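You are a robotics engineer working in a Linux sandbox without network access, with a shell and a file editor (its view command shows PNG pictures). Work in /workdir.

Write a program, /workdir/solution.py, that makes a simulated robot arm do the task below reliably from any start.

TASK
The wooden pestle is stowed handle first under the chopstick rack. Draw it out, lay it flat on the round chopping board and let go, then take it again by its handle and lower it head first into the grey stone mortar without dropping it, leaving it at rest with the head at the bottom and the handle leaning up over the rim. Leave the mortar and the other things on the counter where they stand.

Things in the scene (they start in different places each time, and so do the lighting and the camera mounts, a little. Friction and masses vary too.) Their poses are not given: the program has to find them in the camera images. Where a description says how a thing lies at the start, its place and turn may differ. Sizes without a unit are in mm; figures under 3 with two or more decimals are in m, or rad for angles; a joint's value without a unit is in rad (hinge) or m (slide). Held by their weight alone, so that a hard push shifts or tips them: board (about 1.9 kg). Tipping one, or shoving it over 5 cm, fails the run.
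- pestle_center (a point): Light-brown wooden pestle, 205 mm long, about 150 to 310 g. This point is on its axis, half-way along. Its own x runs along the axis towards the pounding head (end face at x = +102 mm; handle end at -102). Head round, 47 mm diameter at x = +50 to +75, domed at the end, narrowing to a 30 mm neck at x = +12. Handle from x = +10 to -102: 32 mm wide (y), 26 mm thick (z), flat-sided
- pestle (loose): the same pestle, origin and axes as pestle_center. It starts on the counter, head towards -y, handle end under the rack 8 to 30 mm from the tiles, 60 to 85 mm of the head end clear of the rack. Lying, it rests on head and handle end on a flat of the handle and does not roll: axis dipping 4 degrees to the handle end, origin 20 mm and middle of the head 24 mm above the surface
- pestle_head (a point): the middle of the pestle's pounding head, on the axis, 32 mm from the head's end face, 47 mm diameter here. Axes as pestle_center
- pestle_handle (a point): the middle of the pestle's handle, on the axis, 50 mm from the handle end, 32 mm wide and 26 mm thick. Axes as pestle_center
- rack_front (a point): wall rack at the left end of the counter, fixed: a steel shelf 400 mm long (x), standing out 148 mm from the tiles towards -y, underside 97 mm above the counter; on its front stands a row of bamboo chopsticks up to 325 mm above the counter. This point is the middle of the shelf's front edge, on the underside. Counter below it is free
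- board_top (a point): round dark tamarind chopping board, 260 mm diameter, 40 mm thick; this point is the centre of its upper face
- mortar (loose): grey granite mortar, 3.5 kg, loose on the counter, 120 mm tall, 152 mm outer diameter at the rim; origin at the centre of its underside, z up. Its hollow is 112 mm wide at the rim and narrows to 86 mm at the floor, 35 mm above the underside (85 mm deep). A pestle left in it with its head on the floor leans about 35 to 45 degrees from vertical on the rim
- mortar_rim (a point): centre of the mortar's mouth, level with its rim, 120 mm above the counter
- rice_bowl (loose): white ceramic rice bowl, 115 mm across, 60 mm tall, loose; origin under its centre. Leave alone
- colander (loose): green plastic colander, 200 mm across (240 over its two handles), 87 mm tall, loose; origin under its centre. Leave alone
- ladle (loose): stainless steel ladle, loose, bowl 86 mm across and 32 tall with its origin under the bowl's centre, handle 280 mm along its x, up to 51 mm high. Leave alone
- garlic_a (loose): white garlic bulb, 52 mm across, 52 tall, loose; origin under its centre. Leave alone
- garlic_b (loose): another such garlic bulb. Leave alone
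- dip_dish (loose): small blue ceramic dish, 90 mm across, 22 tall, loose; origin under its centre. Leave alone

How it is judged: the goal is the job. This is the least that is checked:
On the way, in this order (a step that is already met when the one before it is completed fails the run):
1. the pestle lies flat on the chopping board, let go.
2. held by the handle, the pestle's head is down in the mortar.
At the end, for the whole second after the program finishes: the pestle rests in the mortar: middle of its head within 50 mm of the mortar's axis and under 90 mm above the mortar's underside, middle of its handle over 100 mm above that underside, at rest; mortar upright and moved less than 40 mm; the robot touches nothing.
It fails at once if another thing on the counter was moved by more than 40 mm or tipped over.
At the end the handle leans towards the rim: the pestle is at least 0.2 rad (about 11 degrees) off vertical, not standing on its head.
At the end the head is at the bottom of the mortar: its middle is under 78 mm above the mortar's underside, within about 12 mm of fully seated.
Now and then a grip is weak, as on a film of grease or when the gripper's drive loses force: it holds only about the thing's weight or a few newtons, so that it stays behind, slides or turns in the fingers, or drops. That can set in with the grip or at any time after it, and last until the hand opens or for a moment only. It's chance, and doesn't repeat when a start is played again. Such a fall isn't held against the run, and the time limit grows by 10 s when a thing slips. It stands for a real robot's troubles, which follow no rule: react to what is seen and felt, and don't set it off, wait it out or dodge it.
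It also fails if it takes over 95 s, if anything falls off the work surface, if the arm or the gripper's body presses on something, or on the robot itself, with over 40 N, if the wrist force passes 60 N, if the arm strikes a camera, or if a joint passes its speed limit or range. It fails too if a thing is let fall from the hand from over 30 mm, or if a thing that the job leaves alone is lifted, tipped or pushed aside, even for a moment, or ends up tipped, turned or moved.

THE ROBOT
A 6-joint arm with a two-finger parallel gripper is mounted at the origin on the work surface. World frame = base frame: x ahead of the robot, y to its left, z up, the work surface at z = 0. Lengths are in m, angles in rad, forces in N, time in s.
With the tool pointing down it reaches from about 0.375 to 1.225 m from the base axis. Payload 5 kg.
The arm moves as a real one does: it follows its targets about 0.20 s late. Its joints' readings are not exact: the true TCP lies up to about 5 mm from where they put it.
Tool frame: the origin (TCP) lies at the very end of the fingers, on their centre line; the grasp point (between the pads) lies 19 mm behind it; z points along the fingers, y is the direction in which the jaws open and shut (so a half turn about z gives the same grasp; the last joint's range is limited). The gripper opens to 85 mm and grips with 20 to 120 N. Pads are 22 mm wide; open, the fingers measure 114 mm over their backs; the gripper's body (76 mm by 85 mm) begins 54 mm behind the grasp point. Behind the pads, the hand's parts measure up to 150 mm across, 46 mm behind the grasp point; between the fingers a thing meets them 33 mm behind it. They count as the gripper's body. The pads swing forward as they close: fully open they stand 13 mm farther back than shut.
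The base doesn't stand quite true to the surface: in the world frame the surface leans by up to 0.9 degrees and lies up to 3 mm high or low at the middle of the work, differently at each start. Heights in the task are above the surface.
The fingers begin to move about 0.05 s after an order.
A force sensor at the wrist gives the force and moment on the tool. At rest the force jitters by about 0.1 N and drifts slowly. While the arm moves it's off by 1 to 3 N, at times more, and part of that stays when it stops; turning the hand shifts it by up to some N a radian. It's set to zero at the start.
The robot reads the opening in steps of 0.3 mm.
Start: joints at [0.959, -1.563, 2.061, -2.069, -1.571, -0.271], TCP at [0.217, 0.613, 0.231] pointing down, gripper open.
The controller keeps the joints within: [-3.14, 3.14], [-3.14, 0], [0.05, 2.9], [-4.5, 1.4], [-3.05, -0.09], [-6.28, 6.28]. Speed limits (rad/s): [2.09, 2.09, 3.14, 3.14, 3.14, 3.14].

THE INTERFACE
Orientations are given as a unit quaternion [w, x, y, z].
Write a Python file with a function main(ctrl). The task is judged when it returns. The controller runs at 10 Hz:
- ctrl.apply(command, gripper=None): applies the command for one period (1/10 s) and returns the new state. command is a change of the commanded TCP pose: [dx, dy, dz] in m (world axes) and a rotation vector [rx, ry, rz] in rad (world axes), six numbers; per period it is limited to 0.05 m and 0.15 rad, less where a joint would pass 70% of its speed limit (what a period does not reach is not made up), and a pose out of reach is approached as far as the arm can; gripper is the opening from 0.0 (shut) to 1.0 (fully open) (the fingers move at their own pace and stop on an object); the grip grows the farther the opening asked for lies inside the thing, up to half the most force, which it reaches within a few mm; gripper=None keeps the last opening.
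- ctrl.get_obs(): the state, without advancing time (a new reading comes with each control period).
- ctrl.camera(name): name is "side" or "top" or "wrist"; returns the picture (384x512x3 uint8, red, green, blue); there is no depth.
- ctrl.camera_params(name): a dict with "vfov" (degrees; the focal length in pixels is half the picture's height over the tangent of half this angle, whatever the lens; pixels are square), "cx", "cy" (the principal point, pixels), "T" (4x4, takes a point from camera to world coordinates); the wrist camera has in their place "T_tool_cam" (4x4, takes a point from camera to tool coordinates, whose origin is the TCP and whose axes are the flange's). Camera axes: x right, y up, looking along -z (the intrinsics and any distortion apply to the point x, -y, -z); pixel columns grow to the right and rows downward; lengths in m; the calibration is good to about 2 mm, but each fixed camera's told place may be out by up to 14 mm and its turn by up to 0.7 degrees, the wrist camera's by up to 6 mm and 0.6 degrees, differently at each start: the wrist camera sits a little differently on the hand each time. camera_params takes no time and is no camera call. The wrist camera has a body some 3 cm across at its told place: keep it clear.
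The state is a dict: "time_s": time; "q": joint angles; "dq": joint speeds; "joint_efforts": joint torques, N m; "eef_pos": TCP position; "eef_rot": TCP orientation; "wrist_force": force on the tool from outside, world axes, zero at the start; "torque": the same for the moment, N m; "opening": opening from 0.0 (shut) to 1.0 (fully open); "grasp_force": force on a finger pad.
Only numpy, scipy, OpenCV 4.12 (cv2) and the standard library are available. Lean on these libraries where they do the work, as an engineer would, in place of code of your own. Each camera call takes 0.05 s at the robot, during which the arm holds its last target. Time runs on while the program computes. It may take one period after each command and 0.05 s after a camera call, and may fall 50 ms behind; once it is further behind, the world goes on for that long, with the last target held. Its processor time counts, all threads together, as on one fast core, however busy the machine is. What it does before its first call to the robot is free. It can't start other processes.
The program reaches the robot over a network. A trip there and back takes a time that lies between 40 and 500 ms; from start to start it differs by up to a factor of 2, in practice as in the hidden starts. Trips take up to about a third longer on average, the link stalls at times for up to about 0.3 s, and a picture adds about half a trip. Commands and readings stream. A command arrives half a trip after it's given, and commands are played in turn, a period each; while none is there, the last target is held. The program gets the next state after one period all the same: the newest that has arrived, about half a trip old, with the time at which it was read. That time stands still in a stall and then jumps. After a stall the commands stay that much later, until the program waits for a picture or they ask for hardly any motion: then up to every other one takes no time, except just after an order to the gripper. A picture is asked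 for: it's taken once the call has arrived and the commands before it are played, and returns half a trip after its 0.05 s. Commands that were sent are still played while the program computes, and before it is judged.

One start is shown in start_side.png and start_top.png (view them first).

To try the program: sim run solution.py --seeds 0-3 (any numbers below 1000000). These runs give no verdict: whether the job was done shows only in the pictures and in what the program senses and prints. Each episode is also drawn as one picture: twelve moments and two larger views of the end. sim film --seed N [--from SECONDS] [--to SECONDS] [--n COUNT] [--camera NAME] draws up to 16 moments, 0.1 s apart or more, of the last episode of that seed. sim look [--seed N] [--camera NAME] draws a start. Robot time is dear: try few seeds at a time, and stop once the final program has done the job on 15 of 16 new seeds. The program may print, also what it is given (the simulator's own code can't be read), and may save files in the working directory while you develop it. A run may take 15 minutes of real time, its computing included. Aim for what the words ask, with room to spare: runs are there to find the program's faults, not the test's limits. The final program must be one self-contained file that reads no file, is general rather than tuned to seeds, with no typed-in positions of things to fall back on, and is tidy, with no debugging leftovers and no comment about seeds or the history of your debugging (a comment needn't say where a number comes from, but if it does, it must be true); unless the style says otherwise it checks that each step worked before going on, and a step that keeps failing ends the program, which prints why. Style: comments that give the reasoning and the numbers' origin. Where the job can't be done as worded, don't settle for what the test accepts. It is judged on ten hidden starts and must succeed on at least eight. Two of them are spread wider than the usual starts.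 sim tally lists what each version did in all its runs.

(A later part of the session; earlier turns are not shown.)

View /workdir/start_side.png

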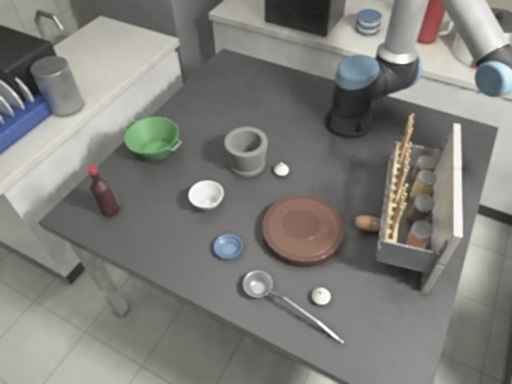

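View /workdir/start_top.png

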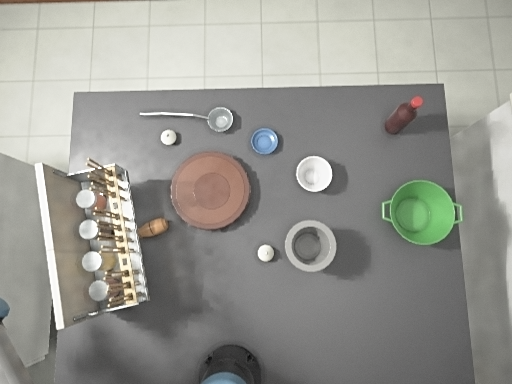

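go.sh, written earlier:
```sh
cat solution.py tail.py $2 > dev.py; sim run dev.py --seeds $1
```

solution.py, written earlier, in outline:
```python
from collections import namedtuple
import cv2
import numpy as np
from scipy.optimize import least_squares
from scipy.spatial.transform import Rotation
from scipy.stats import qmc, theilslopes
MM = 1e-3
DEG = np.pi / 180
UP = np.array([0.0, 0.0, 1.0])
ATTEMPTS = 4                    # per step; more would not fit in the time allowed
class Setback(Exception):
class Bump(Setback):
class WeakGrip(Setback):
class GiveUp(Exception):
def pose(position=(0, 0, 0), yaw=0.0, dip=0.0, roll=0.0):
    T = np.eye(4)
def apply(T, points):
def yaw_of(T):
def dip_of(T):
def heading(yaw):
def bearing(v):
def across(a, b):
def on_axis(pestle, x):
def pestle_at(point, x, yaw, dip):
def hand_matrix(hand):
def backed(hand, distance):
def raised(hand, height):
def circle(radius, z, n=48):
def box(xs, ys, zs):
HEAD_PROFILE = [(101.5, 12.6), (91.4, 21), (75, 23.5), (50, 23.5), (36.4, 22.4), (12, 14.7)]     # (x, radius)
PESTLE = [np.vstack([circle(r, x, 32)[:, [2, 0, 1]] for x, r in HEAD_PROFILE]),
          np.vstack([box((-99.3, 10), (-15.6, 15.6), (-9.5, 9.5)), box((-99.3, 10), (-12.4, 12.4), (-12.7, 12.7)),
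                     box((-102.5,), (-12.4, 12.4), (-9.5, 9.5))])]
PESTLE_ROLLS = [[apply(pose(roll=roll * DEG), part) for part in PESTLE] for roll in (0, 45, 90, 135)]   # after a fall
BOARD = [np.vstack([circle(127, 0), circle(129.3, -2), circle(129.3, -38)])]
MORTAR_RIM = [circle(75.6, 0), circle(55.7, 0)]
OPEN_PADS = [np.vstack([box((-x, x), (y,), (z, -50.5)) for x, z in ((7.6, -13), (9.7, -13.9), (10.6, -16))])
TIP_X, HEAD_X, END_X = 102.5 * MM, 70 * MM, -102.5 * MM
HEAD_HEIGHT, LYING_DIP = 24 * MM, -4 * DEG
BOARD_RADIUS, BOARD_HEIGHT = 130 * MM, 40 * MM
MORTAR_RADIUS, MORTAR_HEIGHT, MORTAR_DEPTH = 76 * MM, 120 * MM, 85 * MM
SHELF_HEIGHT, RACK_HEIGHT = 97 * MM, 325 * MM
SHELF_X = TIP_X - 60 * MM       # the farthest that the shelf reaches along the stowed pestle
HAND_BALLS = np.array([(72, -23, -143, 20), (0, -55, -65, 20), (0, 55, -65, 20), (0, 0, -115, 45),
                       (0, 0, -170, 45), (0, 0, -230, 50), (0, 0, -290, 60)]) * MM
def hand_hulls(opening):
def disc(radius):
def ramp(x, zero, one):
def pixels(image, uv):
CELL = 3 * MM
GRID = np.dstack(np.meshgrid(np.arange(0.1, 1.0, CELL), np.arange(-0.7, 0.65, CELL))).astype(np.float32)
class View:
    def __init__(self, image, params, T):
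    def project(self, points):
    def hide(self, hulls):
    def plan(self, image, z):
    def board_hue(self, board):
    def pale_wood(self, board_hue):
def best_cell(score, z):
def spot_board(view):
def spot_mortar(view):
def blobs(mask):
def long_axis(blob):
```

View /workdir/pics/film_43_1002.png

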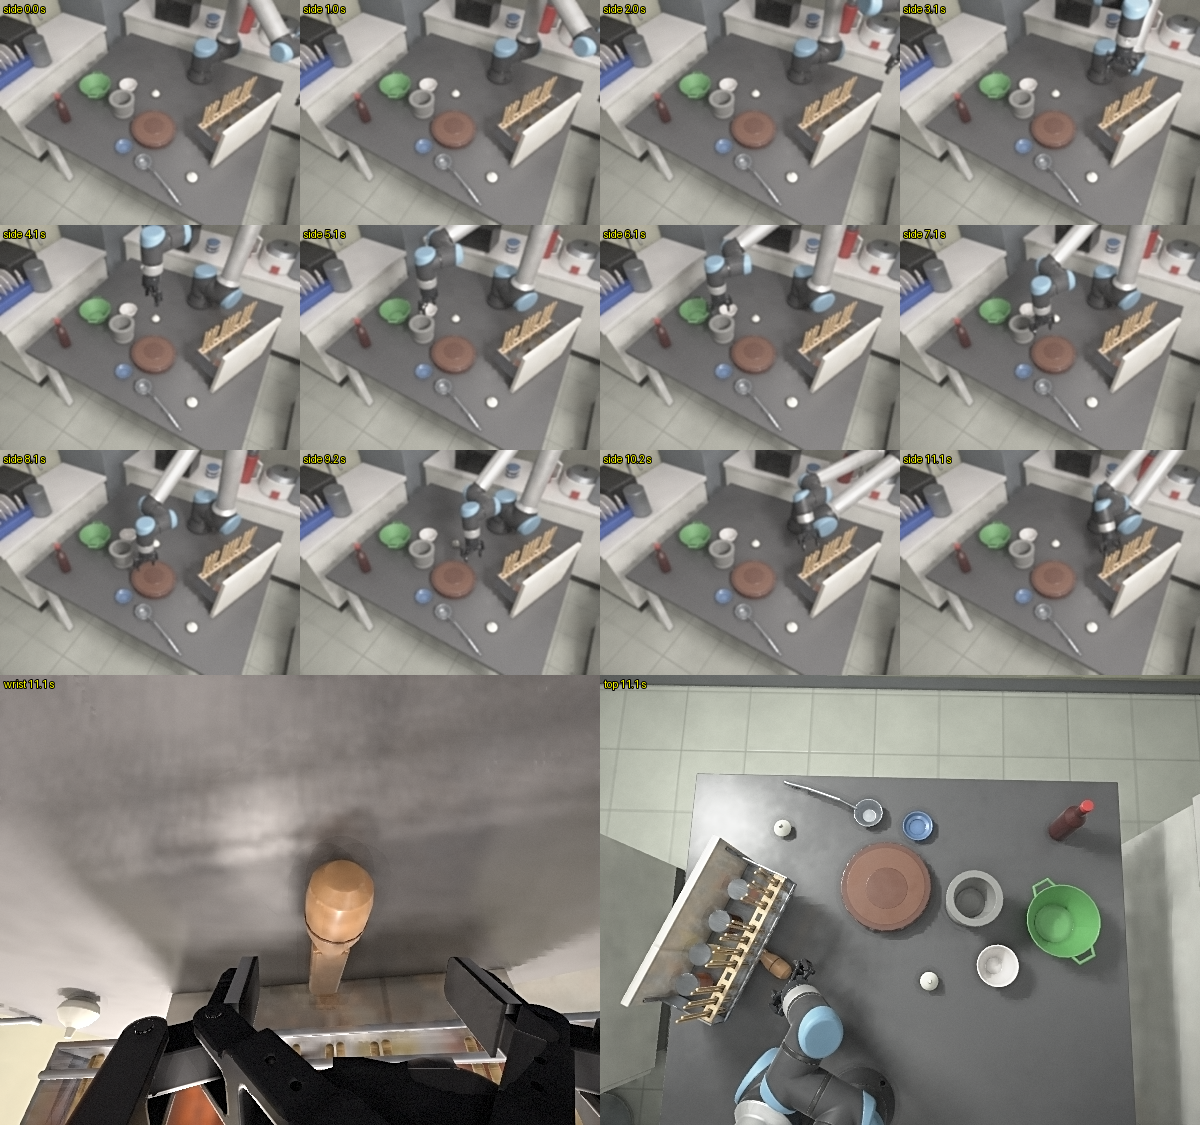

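```bash
cd /workdir && cat tail.py; cat t3.py; cat mock.py; cat go.sh; ls log | head -50; python3 -c "
import json;d=json.load(open('plan.json'));print(type(d),len(d));print(str(d)[:500])"
```

```bash
cd /workdir && sim film --seed 1002 --from 9.9 --to 11.2 --n 4 --camera side; sim film --seed 1002 --from 9.9 --to 11.2 --n 4 --camera top
```

```text


# ======== development logging (not part of the solution)
import pickle, time as _t, os as _os
_LOG={'fits':[],'steps':[],'imgs':[]}
_fit,_main,_vinit,_step=fit,main,View.__init__,Arm.step
_now=[0]
def _vi(s,image,params,T):
    _vinit(s,image,params,T); s.k=len(_LOG['imgs']); _LOG['imgs'].append((image,params,T))
View.__init__=_vi
def fit(views,tints,parts,guess,shift,yaw=0.,dip=0.,about=0.,solid=True):
    import sys
    T,q=_fit(views,tints,parts,guess,shift,yaw,dip,about,solid)
    f=sys._getframe(1)
    while f.f_code.co_name in('fit_pestle','<listcomp>'):f=f.f_back
    d=np.linalg.inv(guess)@T
    print('  %.1f %s p=%s yaw %.1f dip %.1f q=%.2f d=%s ddip %.1f'%(_now[0],f.f_code.co_name,np.round(T[:3,3]*1e3,1),yaw_of(T)/DEG,dip_of(T)/DEG,q,np.round((on_axis(d,about)-[about,0,0])*1e3,1),dip_of(d)/DEG))
    _LOG['fits'].append((_now[0],f.f_code.co_name,[(v.k,np.packbits(v.clear)) for v in views],parts,guess,T,q,solid,(shift,yaw,dip,about)))
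    return T,q
def _st(s,hand,width=None):
    width=_inject(s,width)
    _step(s,hand,width);_now[0]=s.state['time_s'];_LOG['steps'].append((s.state,hand,width))
Arm.step=_st
def _inject(arm,width): return width
_sv=Job.survey
def _survey(s):
    _sv(s);_LOG['job']=dict(board=s.board,mortar=s.mortar,hue=s.board_hue,mount=s.mount,front=s.rack_front,normal=s.rack_normal)
    _LOG['name']='%d_%d'%(s.board[0]*1e3,s.mortar[0]*1e3);print('  log',_LOG['name'],'hue',s.board_hue)
Job.survey=_survey
def main(ctrl):
    try:_main(ctrl)
    finally:
        pickle.dump(_LOG,open('/workdir/log/r_%s.pk'%_LOG.get('name','x'),'wb'))
from solution import *
import solution,pickle,glob
p=pickle.load(open(sorted(glob.glob('log/p0*'))[0],'rb'))['top'][0]
sc=[];bc=solution.best_cell
def b2(s,z):
    r=bc(s,z);sc.append(r[1]);return r
solution.best_cell=b2
R=[];ims=[]
for s in range(100,200):
    im=cv2.imread(f'looks/top_{s}.png');v=View(im[...,::-1].copy(),p,p['T'])
    b=spot_board(v);m=spot_mortar(v);P,n=spot_stowed_pestle(v,b)
    w=v.plan(((v.rgb.min(2)>.52)&(v.wood<.3)).astype(np.float32),.03)>.5
    w=cv2.morphologyEx(w.astype(np.uint8),cv2.MORPH_OPEN,disc(5));k,lab,st,cen=cv2.connectedComponentsWithStats(w)
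    G=[apply(np.linalg.inv(P),np.r_[GRID[int(c[1]),int(c[0])],.03]) for c,a in zip(cen,st) if 120<a[4]<400]
    G=[g for g in G if .03<g[0]<.33];g=min(G,key=lambda g:abs(g[1])) if G else np.r_[0,1,0]
    R.append([s,sc[-2],sc[-1],*b[:2],*m[:2],*P[:2,3],yaw_of(P)/DEG,(yaw_of(P)-bearing(n))/DEG,across(on_axis(P,TIP_X),b)-.13,across(b,m),g[0],abs(g[1])])
    f=on_axis(P,.042);d=np.cross(n,UP)*.2
    for pts in ([on_axis(P,TIP_X),on_axis(P,END_X)],[f+d+.08*UP,f-d+.08*UP],m+circle(76,0)): cv2.polylines(im,[v.project(pts).astype(np.int32)],True,(0,255,0))
    cv2.putText(im,str(s),(45,90),0,.6,(0,0,255),2);ims.append(cv2.resize(im[70:330,40:400],None,fx=.56,fy=.56,interpolation=cv2.INTER_AREA))
np.set_printoptions(precision=3,suppress=True,linewidth=200);R=np.array(R);print(R.min(0));print(R.max(0));print(R[np.argsort(R[:,-1])[:8]][:,[0,-2,-1]]);print(R[np.argsort(R[:,11])[:5]][:,[0,11]])
cv2.imwrite('m1.png',np.vstack([np.hstack(ims[i:i+10]) for i in range(0,100,10)]))
import solution as S,pickle,sys,io,contextlib,collections,traceback
from solution import *
L=pickle.load(open('log/r_605_624.pk','rb'));J=L['job'];P0=L['fits'][4][5]
class C:
    def __init__(s,r):
        s.r=r;s.T=hand_matrix(np.r_[.55,0,.1,-1.8,0]);s.t=0;s.w=.085;s.cmd=.085;s.obj=.0445;s.f=0;s.weak=0;s.F=np.zeros(3)
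    def get_obs(s): return dict(time_s=s.t,dq=np.zeros(6),eef_pos=s.T[:3,3].copy(),eef_rot=Rotation.from_matrix(s.T[:3,:3]).as_quat(scalar_first=True),opening=s.w/.085,grasp_force=s.f,wrist_force=s.F)
    def apply(s,c,g):
        assert np.linalg.norm(c[:3])<.0501 and np.linalg.norm(c[3:])<.1501,c
        s.T[:3,3]+=c[:3];s.T[:3,:3]=Rotation.from_rotvec(c[3:]).as_matrix()@s.T[:3,:3];s.t+=.1
        if g is not None:s.cmd=g*.085
        if s.cmd>.05:s.weak=0
        if s.f>0 and s.r.random()<.01:s.weak=s.r.integers(1,3)
        s.w=max(s.cmd,0 if s.weak==2 else s.obj);s.f=0 if s.cmd>s.obj+.001 or s.weak==2 else (5 if s.weak else 60)
        s.F=np.array([0,0,25.*(s.f>0 and s.r.random()<.003)]);return s.get_obs()
    def camera(s,n):return None
    def camera_params(s,n):return L['imgs'][1][1]
class M(Job):
    def survey(s):s.board,s.mortar,s.rack_front,s.rack_normal,s.pestle=J['board'],J['mortar'],J['front'],J['normal'],P0
    def look(s):s.arm.picture()
    def fit_pestle(s,v,g,shift,yaw,dip,about=0,shape=None):
        r=s.ctrl.r;k=1 if r.random()<.1 else .05
        return g@pose(np.multiply(shift,MM)*r.uniform(-k,k,3),0,dip*DEG*r.uniform(-k,k)),r.choice([.3,.7,.95],p=[.04,.06,.9])
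    def find_pestle(s):
        s.travel(s.above(s.pestle[:3,3]*[1,1,0],s.arm.hand[3],.25));s.pestle=s.ways_to_rest(on_axis(s.pestle,TIP_X)[:2],yaw_of(s.pestle))[0]
    def take(s,g,*a):s.ctrl.obj=.0445 if g is HEAD_GRIP else .031;Job.take(s,g,*a)
res=collections.Counter()
for k in range(300):
    try:
        with contextlib.redirect_stdout(io.StringIO()):M(C(np.random.default_rng(k))).run()
        res['ok']+=1
    except (GiveUp,Setback) as e:res[repr(e)[:80]]+=1
    except Exception as e:
        res[repr(e)[:60]]+=1
        if res[repr(e)[:60]]==1:traceback.print_exc()
print(res)
cat solution.py tail.py $2 > dev.py; sim run dev.py --seeds $1
p0_1799223211427421792.pk
p0_1799223212142382894.pk
p1_1799223434131654758.pk
p1_1799223452209938311.pk
r_439_523.pk
r_458_517.pk
r_459_605.pk
r_463_388.pk
r_463_389.pk
r_471_602.pk
r_486_593.pk
r_505_519.pk
r_515_369.pk
r_517_639.pk
r_522_557.pk
r_526_398.pk
r_567_679.pk
r_575_510.pk
r_576_510.pk
r_577_511.pk
r_577_512.pk
r_605_624.pk
r_639_319.pk
r_682_498.pk
sol_before_tidy.py
<class 'dict'> 4
{'577': ['draw_out', 1.9, 0.4, 4], '522': ['carry_to_mortar', 1.5, 99, 1.08], '639': ['carry_to_mortar', 2.8, 0.3, 4], '463': ['carry_to_mortar', 1.3, 0.3, 1.3]}
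```

```text
picture: /workdir/pics/part_0_1002.png
picture: /workdir/pics/part_1_1002.png
```

View /workdir/pics/part_1_1002.png

```bash
cd /workdir && cat > kin.py <<'E'
from solution import *
import pickle,glob
def fk(q,p):
    d1,a2,a3,d4,d5,L=p
    T=pose(yaw=np.pi);out=[]
    for th,d,a,al in zip(q,(d1,0,0,d4,d5,L),(0,-a2,-a3,0,0,0),(90,0,0,90,-90,0)):
        T=T@pose([0,0,d],yaw=th)@pose([a,0,0],roll=al*DEG);out.append(T)
    return out
if __name__=='__main__':
    S=[s[0] for f in glob.glob('log/r_*') for s in pickle.load(open(f,'rb'))['steps'][::25]]
    r=least_squares(lambda p:np.concatenate([fk(s['q'],p)[-1][:3,3]-s['eef_pos'] for s in S]),[.1807,.6127,.57155,.17415,.11985,.28])
    print(r.x,np.abs(r.fun).max(),len(S))
    for T in fk(S[0]['q'],r.x):print(T[:3,3].round(3))
    print(S[0]['q'])
    for f in glob.glob('log/r_*'):
        q=np.array([s[0]['q'] for s in pickle.load(open(f,'rb'))['steps']]);print(f,q.min(0).round(2),q.max(0).round(2))
E
python3 kin.py
```

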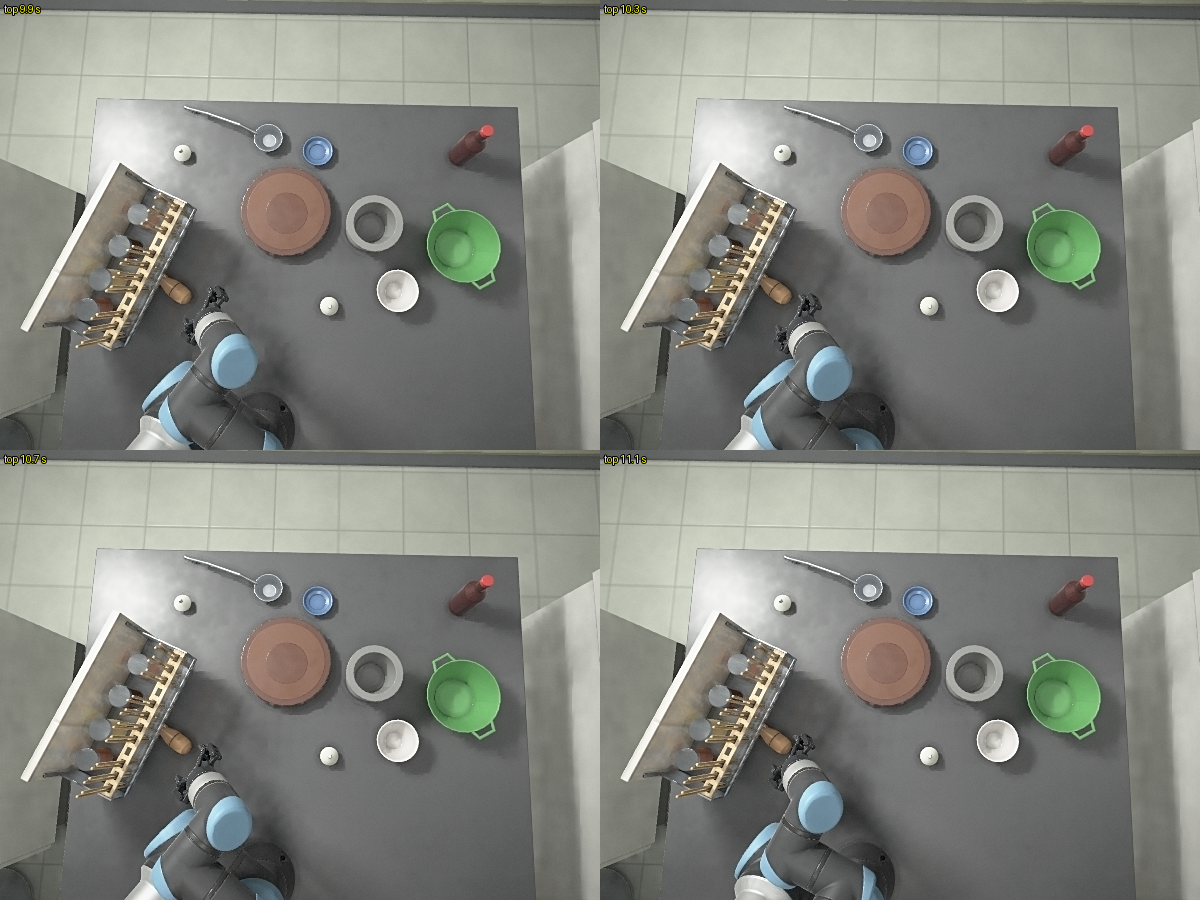

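```text
[0.181   0.613   0.571   0.174   0.12    0.28995] 4.003741782554471e-12 363
[0.    0.    0.181]
[0.003 0.004 0.794]
[0.291 0.414 0.521]
[0.148 0.514 0.521]
[0.217 0.613 0.521]
[0.217 0.613 0.231]
[ 0.95901016 -1.5633103   2.06116955 -2.06882869 -1.57079417 -0.270987  ]
log/r_576_510.pk [-0.7  -1.92  1.82 -2.38 -1.57 -0.27] [ 0.96 -1.29  2.3  -1.64 -1.05  1.1 ]
log/r_522_557.pk [-0.95 -2.02  1.76 -2.81 -2.   -0.3 ] [ 0.96 -1.32  2.53 -1.31 -0.96  2.11]
log/r_463_388.pk [-1.06 -2.16  1.83 -2.5  -1.87 -0.38] [ 0.96 -1.34  2.84 -1.31 -0.96  2.54]
log/r_639_319.pk [-1.23 -2.12  1.82 -3.24 -2.04 -0.46] [ 0.96 -1.22  2.8  -1.36 -0.96  1.6 ]
log/r_486_593.pk [-1.04 -2.14  1.68 -2.72 -2.04 -0.5 ] [ 0.96 -1.25  2.47 -1.35 -0.96  1.63]
log/r_505_519.pk [-0.84 -2.22  1.83 -3.45 -2.06 -0.3 ] [ 0.96 -1.29  2.84 -1.44 -0.95  2.36]
log/r_577_512.pk [-0.79 -1.92  1.82 -3.13 -1.85 -0.34] [ 0.96 -1.2   2.59 -1.4  -1.05  1.1 ]
log/r_515_369.pk [-1.03 -2.1   1.83 -2.67 -2.04 -0.45] [ 0.96 -1.42  2.55 -1.36 -0.98  1.59]
log/r_471_602.pk [-0.72 -2.14  1.8  -3.26 -1.8  -0.49] [ 0.96 -1.28  2.81 -1.42 -1.05  1.06]
log/r_526_398.pk [-1.05 -2.03  1.83 -2.82 -2.02 -0.43] [ 0.96 -1.21  2.52 -1.38 -1.    1.3 ]
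log/r_605_624.pk [-0.77 -1.92  1.7  -2.84 -2.03 -0.27] [ 0.96 -1.27  2.45 -1.4  -0.96  1.78]
log/r_517_639.pk [-0.79 -1.99  1.74 -3.03 -1.99 -0.28] [ 0.96 -1.29  2.69 -1.38 -0.96  2.03]
log/r_463_389.pk [-1.04 -2.16  1.83 -2.5  -1.88 -0.43] [ 0.96 -1.34  2.84 -1.39 -0.96  2.53]
log/r_439_523.pk [-0.75 -2.22  1.83 -3.21 -1.85 -0.34] [ 0.96 -1.33  2.85 -1.38 -0.97  1.46]
log/r_459_605.pk [-1.05 -2.08  1.79 -2.51 -1.94 -0.3 ] [ 0.96 -1.25  2.74 -1.36 -0.97  2.35]
log/r_577_511.pk [-0.79 -1.92  1.82 -3.18 -1.81 -0.34] [ 0.96 -1.16  2.59 -1.42 -1.05  1.11]
log/r_682_498.pk [-0.98 -1.94  1.78 -2.87 -2.02 -0.34] [ 0.96 -1.19  2.53 -1.39 -0.96  1.77]
log/r_575_510.pk [-0.79 -1.92  1.82 -3.19 -1.87 -0.35] [ 0.96 -1.2   2.59 -1.43 -1.05  1.05]
log/r_458_517.pk [-1.01 -2.11  1.83 -2.99 -2.   -0.32] [ 0.96 -1.28  2.57 -1.4  -0.96  1.96]
log/r_567_679.pk [-0.87 -1.97  1.7  -2.96 -1.93 -0.27] [ 0.96 -1.28  2.68 -1.4  -0.92  2.35]
```

```bash
cd /workdir && cat > kin2.py <<'E'
from solution import *
import pickle,glob
from scipy.spatial.distance import cdist
def joints(hand):
    T=hand_matrix(hand);z=T[:3,2];w=T[:3,3]-.29*z
    a=bearing(w)-np.arcsin(min(.174/np.hypot(*w[:2]),1));n=heading(a+np.pi/2)
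    u=np.cross(z,n);u/=np.linalg.norm(u)   # wrist 2 axis, outward
    p4=w-.12*u;p3=p4-.174*n;s=.181*UP
    v=p3-s;d=np.linalg.norm(v);r=v@heading(a)
    el=np.arctan2(v[2],r)+np.arccos((.613**2+d*d-.571**2)/(2*.613*d))
    e=s+.613*(np.cos(el)*heading(a)+np.sin(el)*UP)
    q3=np.pi-np.arccos(np.clip((.613**2+.571**2-d*d)/(2*.613*.571),-1,1))
    return s,e,p3,p4,w,n,u,z,q3,T[:3,3]
def caps(hand):
    s,e,p3,p4,w,n,u,z,q3,t=joints(hand);up=(e-s)/.613;fo=(p3-e)/.571
    A={'sh':(s-.13*UP,s+.03*UP,.078),'sh2':(s+.046*n,s+.206*n,.078),'upper':(s+.176*n,s+.176*n+.6*up,.06)}
    B={'fore':(e+.039*n+.35*fo,e+.039*n+.57*fo,.043),'w1':(p3+.019*n,p3+.159*n,.05),'w2':(p4-.03*u,p4+.13*u,.046),'w3':(w-.01*z,w+.117*z,.046),'hand':(w+.12*z,t-.1*z,.045)}
    return A,B,q3
def gap(hand):
    A,B,q3=caps(hand)
    return min((cdist(np.linspace(a[0],a[1],30),np.linspace(b[0],b[1],15)).min()-a[2]-b[2],i,j) for i,a in A.items() for j,b in B.items() if not(i=='upper' and j=='fore')),q3
if __name__=='__main__':
    for f in glob.glob('log/r_*'):
        S=pickle.load(open(f,'rb'))['steps'];g=[(gap(s[1]),s[0]['time_s']) for s in S[::2]]
        m=min(g);print(f,'%.3f %s %s q3 %.2f t %.1f'%(*m[0][0],m[0][1],m[1]),'q3max %.3f %.3f'%(max(x[0][1] for x in g),max(s[0]['q'][2] for s in S)))
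    import subprocess,os
    if not os.path.exists('looks/top_1002.png'):os.rename(subprocess.run('sim look --seed 1002 --camera top'.split(),capture_output=True,text=True).stdout.split()[-1],'looks/top_1002.png')
    p=pickle.load(open(sorted(glob.glob('log/p0*'))[0],'rb'))['top'][0]
    im=cv2.imread('looks/top_1002.png');print(im.shape);v=View(im[...,::-1].copy(),p,p['T'])
    b=spot_board(v);P,n=spot_stowed_pestle(v,b);print(on_axis(P,.062),yaw_of(P)/DEG,bearing(n)/DEG)
    for lean in(35,20):
      for d in(.14,.1,.06,0):print(lean,d,gap(backed(Job.grasp(P,HEAD_GRIP,lean*DEG),d)))
E
python3 kin2.py
```

```text
log/r_576_510.pk 0.291 upper w2 q3 2.30 t 11.0 q3max 2.298 2.298
log/r_522_557.pk 0.195 upper w2 q3 2.53 t 21.6 q3max 2.525 2.525
log/r_463_388.pk 0.034 upper w2 q3 2.84 t 20.7 q3max 2.842 2.842
log/r_639_319.pk 0.053 sh2 w2 q3 2.80 t 40.6 q3max 2.798 2.798
log/r_486_593.pk 0.220 upper w2 q3 2.47 t 11.7 q3max 2.469 2.469
log/r_505_519.pk 0.024 sh w1 q3 2.85 t 16.3 q3max 2.852 2.843
log/r_577_512.pk 0.169 upper w2 q3 2.59 t 48.0 q3max 2.586 2.586
log/r_515_369.pk 0.180 upper w2 q3 2.55 t 18.6 q3max 2.555 2.555
log/r_471_602.pk 0.048 sh2 w2 q3 2.81 t 30.5 q3max 2.806 2.805
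log/r_526_398.pk 0.198 upper w2 q3 2.52 t 29.0 q3max 2.521 2.520
log/r_605_624.pk 0.226 upper w2 q3 2.46 t 16.6 q3max 2.455 2.454
log/r_517_639.pk 0.113 upper w2 q3 2.69 t 10.7 q3max 2.692 2.692
log/r_463_389.pk 0.033 upper w2 q3 2.84 t 22.2 q3max 2.844 2.844
log/r_439_523.pk 0.021 sh2 w2 q3 2.85 t 28.7 q3max 2.853 2.853
log/r_459_605.pk 0.089 upper w2 q3 2.74 t 24.2 q3max 2.742 2.742
log/r_577_511.pk 0.167 upper w2 q3 2.59 t 41.4 q3max 2.590 2.590
log/r_682_498.pk 0.194 upper w2 q3 2.53 t 10.8 q3max 2.526 2.526
log/r_575_510.pk 0.165 upper w2 q3 2.59 t 22.0 q3max 2.594 2.594
log/r_458_517.pk 0.176 upper w2 q3 2.57 t 29.1 q3max 2.567 2.566
log/r_567_679.pk 0.120 upper w2 q3 2.68 t 10.9 q3max 2.677 2.677
(384, 512, 3)
[0.3792301  0.24803121 0.02117486] -127.48860004328212 -114.46765538403689
35 0.14 ((np.float64(0.023040543476684577), 'sh', 'w1'), np.float64(2.847265155894303))
35 0.1 ((np.float64(-0.002541393272946668), 'sh', 'w1'), np.float64(2.8992749077309146))
35 0.06 ((np.float64(-0.01535405271707177), 'sh2', 'w2'), np.float64(2.925809280424268))
35 0 ((np.float64(-0.010208866314151785), 'sh2', 'w2'), np.float64(2.908950095197003))
20 0.14 ((np.float64(0.10727202702734882), 'upper', 'w2'), np.float64(2.7057133088528627))
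20 0.1 ((np.float64(0.08756264693753953), 'upper', 'w2'), np.float64(2.7412200622847487))
20 0.06 ((np.float64(0.0734321225396883), 'upper', 'w2'), np.float64(2.766128991438692))
20 0 ((np.float64(0.0632994159267937), 'sh2', 'w2'), np.float64(2.7797227847524346))
```

```bash
cd /workdir && cat > lay.py <<'E'
from solution import *
import pickle,glob,re
p=pickle.load(open(sorted(glob.glob('log/p0*'))[0],'rb'))['top'][0]
R={}
for f in glob.glob('looks/top_*.png'):
    v=View(cv2.imread(f)[...,::-1].copy(),p,p['T']);b=spot_board(v);m=spot_mortar(v);P,n=spot_stowed_pestle(v,b)
    R[int(re.findall(r'\d+',f)[0])]=(b,m,P,n)
pickle.dump(R,open('log/lay.pk','wb'))
A=np.array([[*b[:2],*m[:2],*on_axis(P,.062)[:2],yaw_of(P)/DEG,bearing(n)/DEG,(yaw_of(P)-bearing(n))/DEG] for b,m,P,n in R.values()])
np.set_printoptions(precision=3,suppress=True,linewidth=200);print(len(A));print(np.percentile(A,[0,2,10,50,90,98,100],axis=0));print(np.corrcoef(A.T).round(1))
E
cat > path.py <<'E'
import solution as S,pickle,sys,io,contextlib,collections,traceback
from solution import *
import kin2
L=pickle.load(open('log/r_605_624.pk','rb'));R=pickle.load(open('log/lay.pk','rb'))
src=open('mock.py').read();exec(src[src.index('class C'):src.index('class M')])
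class Never:
    def random(s):return 1
def rackgap(j,hand,clear):
    T=hand_matrix(hand);pts=np.vstack([circle(40,z,24) for z in (-73,-90,-110,-140)]+[circle(46,z,24) for z in(-160,-200,-260,-330)]+[box((-20,20),(-70,70),(-65,-90))])
    p=apply(T,pts);g=(p-j.front0)@j.rack_normal+clear
    return np.linalg.norm(np.maximum([g,np.maximum(.097-p[:,2],p[:,2]-.325)],0),axis=0).min() if ((g>0)|(p[:,2]<.097)|(p[:,2]>.325)).all() else g[(p[:,2]>.097)&(p[:,2]<.325)].min()
class M(Job):
    def survey(s):
        s.board,s.mortar,s.pestle,s.rack_normal=s.lay;s.rack_front=s.front0=on_axis(s.pestle,SHELF_X);yaw=yaw_of(s.pestle)
        s.arm.hand=s.above(s.mortar,yaw,.1);s.arm.target=hand_matrix(s.arm.hand);s.ctrl.T=s.arm.target.copy()
        low=np.r_[apply(pose(s.board,yaw),[.03,.02,.05]),yaw,0];s.arm.move((raised(low,.08),FAST),(low,CARRY))
    def look(s):s.arm.picture()
    def fit_pestle(s,v,g,*a,**k):return g,.95
    def take(s,g,*a):
        s.ctrl.obj=.0445 if g is HEAD_GRIP else .031;Job.take(s,g,*a);s.leans.append(s.arm.hand[4]/DEG)
tr=[];st=Arm.step
def step(s,h,w=None):
    f=sys._getframe(1);n=[]
    while f:n.append(f.f_code.co_name);f=f.f_back
    k=n.index('repeat') if 'repeat' in n else n.index('run')
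    if not tr or np.any(tr[-1][0]!=h):tr.append((h,'/'.join(n[k-2:k][::-1])))
    st(s,h,w)
Arm.step=step
def run(lay):
    tr.clear();c=C(Never());j=M(c);j.lay=lay;j.leans=[];why=''
    try:
        with contextlib.redirect_stdout(io.StringIO()):j.run()
    except (GiveUp,Setback) as e:why=str(e)
    J=[kin2.joints(h) for h,_ in tr];q3=np.array([x[8] for x in J]);Rw=np.array([np.hypot(*x[4][:2]) for x in J])
    g=min((kin2.gap(tr[i][0])[0][0],tr[i][1]) for i in np.argsort(-q3)[:12])
    q1=np.unwrap([bearing(x[5]) for x in J]);rk=min((rackgap(j,h,0),n) for h,n in tr)
    return dict(gap=g[0],where=g[1],q3=q3.max(),Rw=Rw.min(),v1=np.abs(np.diff(q1)).max()*10,rack=rk[0],rw=rk[1],leans=np.round(j.leans),why=why,t=c.t)
def wide(lay,r):
    b,m,P,n=lay;k=lambda s:np.r_[r.uniform(-s,s,2),0];a=r.uniform(-8,8)*DEG
    return b+k(.02),m+k(.03),pose(k(.035))@P@pose([.06,0,0],a)@pose([-.06,0,0]),heading(bearing(n)+a)
if __name__=='__main__':
  r=np.random.default_rng(0)
  for name,lays in(('seen',list(R.items())),('wide',[(k,wide(v,r)) for k,v in R.items() for _ in range(2)])):
    O=[(k,run(v)) for k,v in lays];print(name,len(O),'gap<0',sum(o['gap']<0 for _,o in O),'<20',sum(o['gap']<.02 for _,o in O),'<35',sum(o['gap']<.035 for _,o in O),collections.Counter(o['why'] for _,o in O),'t',np.mean([o['t'] for _,o in O]))
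    for key,sg,n in(('gap',1,12),('rack',1,4),('v1',-1,3)):
      print(' by',key)
      for k,o in sorted(O,key=lambda x:sg*x[1][key])[:n]:print('  ',k,' '.join('%s=%s'%(a,round(b,3) if isinstance(b,float) else b) for a,b in o.items()))
E
python3 lay.py; time python3 path.py
```

```text
125
[[   0.408   -0.16     0.28    -0.442    0.333    0.174 -139.311 -124.368  -19.1  ]
 [   0.419   -0.151    0.292   -0.418    0.361    0.188 -127.935 -120.318  -18.206]
 [   0.445   -0.122    0.358   -0.394    0.414    0.218 -117.736 -113.196  -13.077]
 [   0.553   -0.02     0.523   -0.304    0.502    0.272  -94.217  -94.341    1.121]
 [   0.629    0.063    0.62    -0.205    0.589    0.319  -70.602  -78.037   13.557]
 [   0.664    0.108    0.667   -0.179    0.631    0.333  -64.492  -73.928   15.402]
 [   0.708    0.124    0.679   -0.151    0.66     0.342  -63.254  -70.401   22.676]]
[[ 1.  -0.  -0.1 -0.1 -0.   0.1  0.1  0.   0.1]
 [-0.   1.   0.1  0.6 -0.1  0.2  0.1  0.1  0. ]
 [-0.1  0.1  1.   0.2  0.1 -0.2 -0.1 -0.1 -0.1]
 [-0.1  0.6  0.2  1.  -0.   0.   0.   0.1 -0. ]
 [-0.  -0.1  0.1 -0.   1.  -0.2  0.2  0.1  0.1]
 [ 0.1  0.2 -0.2  0.  -0.2  1.   0.1  0.1 -0. ]
 [ 0.1  0.1 -0.1  0.   0.2  0.1  1.   0.8  0.7]
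 [ 0.   0.1 -0.1  0.1  0.1  0.1  0.8  1.   0.1]
 [ 0.1  0.  -0.1 -0.   0.1 -0.   0.7  0.1  1. ]]
seen 125 gap<0 4 <20 6 <35 7 Counter({'': 125}) t 31.192000000000167
 by gap
   11 gap=-0.032 where=lay_on_board/move q3=2.949 Rw=0.186 v1=1.432 rack=0.017 rw=lay_on_board/draw_out leans=[ 35. -26.] why= t=33.2
   1002 gap=-0.019 where=lay_on_board/take q3=2.928 Rw=0.223 v1=0.813 rack=0.019 rw=lay_on_board/draw_out leans=[ 35. -26.] why= t=32.8
   172 gap=-0.018 where=lay_on_board/take q3=2.926 Rw=0.232 v1=1.025 rack=0.02 rw=lay_on_board/draw_out leans=[ 35. -26.] why= t=31.3
   2 gap=-0.016 where=lay_on_board/move q3=2.925 Rw=0.25 v1=0.741 rack=0.019 rw=lay_on_board/draw_out leans=[ 35. -26.] why= t=33.1
   130 gap=0.014 where=lay_on_board/take q3=2.867 Rw=0.229 v1=1.17 rack=0.014 rw=lay_on_board/draw_out leans=[ 35. -26.] why= t=31.4
   121 gap=0.02 where=lay_on_board/lower q3=2.87 Rw=0.28 v1=1.351 rack=0.021 rw=lay_on_board/draw_out leans=[ 35. -26.] why= t=31.7
   135 gap=0.022 where=set_in_mortar/take q3=2.853 Rw=0.299 v1=0.675 rack=0.019 rw=lay_on_board/draw_out leans=[ 35. -26.] why= t=30.3
   4 gap=0.04 where=set_in_mortar/take q3=2.819 Rw=0.307 v1=0.493 rack=0.019 rw=lay_on_board/draw_out leans=[ 35. -26.] why= t=29.7
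   106 gap=0.041 where=lay_on_board/lower q3=2.828 Rw=0.307 v1=1.202 rack=0.02 rw=lay_on_board/draw_out leans=[ 35. -26.] why= t=31.2
   182 gap=0.042 where=set_in_mortar/take q3=2.816 Rw=0.31 v1=0.52 rack=0.021 rw=lay_on_board/draw_out leans=[ 35. -26.] why= t=30.2
   185 gap=0.045 where=lay_on_board/move q3=2.816 Rw=0.305 v1=0.534 rack=0.012 rw=lay_on_board/draw_out leans=[ 35. -26.] why= t=33.4
   166 gap=0.048 where=lay_on_board/lower q3=2.814 Rw=0.318 v1=1.136 rack=0.021 rw=lay_on_board/draw_out leans=[ 35. -26.] why= t=31.1
 by rack
   197 gap=0.231 where=set_in_mortar/take q3=2.445 Rw=0.511 v1=0.685 rack=0.007 rw=lay_on_board/draw_out leans=[ 35. -26.] why= t=30.9
   185 gap=0.045 where=lay_on_board/move q3=2.816 Rw=0.305 v1=0.534 rack=0.012 rw=lay_on_board/draw_out leans=[ 35. -26.] why= t=33.4
   151 gap=0.244 where=lay_on_board/take q3=2.417 Rw=0.396 v1=0.747 rack=0.013 rw=lay_on_board/draw_out leans=[ 35. -26.] why= t=30.8
   196 gap=0.084 where=lay_on_board/move q3=2.751 Rw=0.319 v1=0.95 rack=0.013 rw=lay_on_board/draw_out leans=[ 35. -26.] why= t=31.4
 by v1
   11 gap=-0.032 where=lay_on_board/move q3=2.949 Rw=0.186 v1=1.432 rack=0.017 rw=lay_on_board/draw_out leans=[ 35. -26.] why= t=33.2
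   121 gap=0.02 where=lay_on_board/lower q3=2.87 Rw=0.28 v1=1.351 rack=0.021 rw=lay_on_board/draw_out leans=[ 35. -26.] why= t=31.7
   106 gap=0.041 where=lay_on_board/lower q3=2.828 Rw=0.307 v1=1.202 rack=0.02 rw=lay_on_board/draw_out leans=[ 35. -26.] why= t=31.2
wide 250 gap<0 8 <20 12 <35 14 Counter({'': 250}) t 31.280800000000177
 by gap
   11 gap=-0.054 where=lay_on_board/take q3=2.99 Rw=0.158 v1=2.574 rack=0.017 rw=lay_on_board/draw_out leans=[ 35. -26.] why= t=34.4
   1002 gap=-0.038 where=lay_on_board/take q3=2.962 Rw=0.198 v1=0.969 rack=0.019 rw=lay_on_board/draw_out leans=[ 35. -26.] why= t=33.3
   11 gap=-0.037 where=lay_on_board/take q3=2.958 Rw=0.172 v1=2.515 rack=0.017 rw=lay_on_board/draw_out leans=[ 35. -26.] why= t=33.3
   135 gap=-0.014 where=lay_on_board/move q3=2.917 Rw=0.265 v1=0.655 rack=0.019 rw=lay_on_board/draw_out leans=[ 35. -26.] why= t=34.5
   172 gap=-0.012 where=lay_on_board/take q3=2.915 Rw=0.236 v1=1.061 rack=0.02 rw=lay_on_board/draw_out leans=[ 35. -26.] why= t=31.5
   172 gap=-0.008 where=lay_on_board/take q3=2.908 Rw=0.231 v1=1.078 rack=0.02 rw=lay_on_board/draw_out leans=[ 35. -26.] why= t=31.3
   1002 gap=-0.008 where=lay_on_board/take q3=2.907 Rw=0.234 v1=0.716 rack=0.019 rw=lay_on_board/draw_out leans=[ 35. -26.] why= t=32.7
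   2 gap=-0.001 where=lay_on_board/move q3=2.897 Rw=0.269 v1=0.647 rack=0.019 rw=lay_on_board/draw_out leans=[ 35. -26.] why= t=32.9
   168 gap=0.012 where=lay_on_board/let_go q3=2.871 Rw=0.291 v1=0.818 rack=0.019 rw=lay_on_board/draw_out leans=[ 35. -26.] why= t=32.2
   121 gap=0.013 where=lay_on_board/lower q3=2.883 Rw=0.273 v1=1.375 rack=0.021 rw=lay_on_board/draw_out leans=[ 35. -26.] why= t=31.7
   145 gap=0.014 where=lay_on_board/lower q3=2.868 Rw=0.288 v1=1.097 rack=0.02 rw=lay_on_board/draw_out leans=[ 35. -26.] why= t=31.6
   135 gap=0.018 where=set_in_mortar/take q3=2.859 Rw=0.297 v1=0.702 rack=0.019 rw=lay_on_board/draw_out leans=[ 35. -26.] why= t=30.3
 by rack
   136 gap=0.109 where=lay_on_board/take q3=2.699 Rw=0.373 v1=0.571 rack=0.004 rw=lay_on_board/let_go leans=[ 35. -26.] why= t=31.7
   197 gap=0.243 where=set_in_mortar/take q3=2.417 Rw=0.512 v1=0.709 rack=0.007 rw=lay_on_board/draw_out leans=[ 35. -26.] why= t=30.9
   197 gap=0.235 where=set_in_mortar/take q3=2.436 Rw=0.52 v1=0.666 rack=0.007 rw=lay_on_board/draw_out leans=[ 35. -26.] why= t=31.0
   185 gap=0.069 where=lay_on_board/take q3=2.774 Rw=0.317 v1=0.524 rack=0.012 rw=lay_on_board/draw_out leans=[ 35. -26.] why= t=32.4
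 by v1
   11 gap=-0.054 where=lay_on_board/take q3=2.99 Rw=0.158 v1=2.574 rack=0.017 rw=lay_on_board/draw_out leans=[ 35. -26.] why= t=34.4
   11 gap=-0.037 where=lay_on_board/take q3=2.958 Rw=0.172 v1=2.515 rack=0.017 rw=lay_on_board/draw_out leans=[ 35. -26.] why= t=33.3
   121 gap=0.013 where=lay_on_board/lower q3=2.883 Rw=0.273 v1=1.375 rack=0.021 rw=lay_on_board/draw_out leans=[ 35. -26.] why= t=31.7

real	1m5.724s
user	1m3.632s
sys	0m0.145s
```

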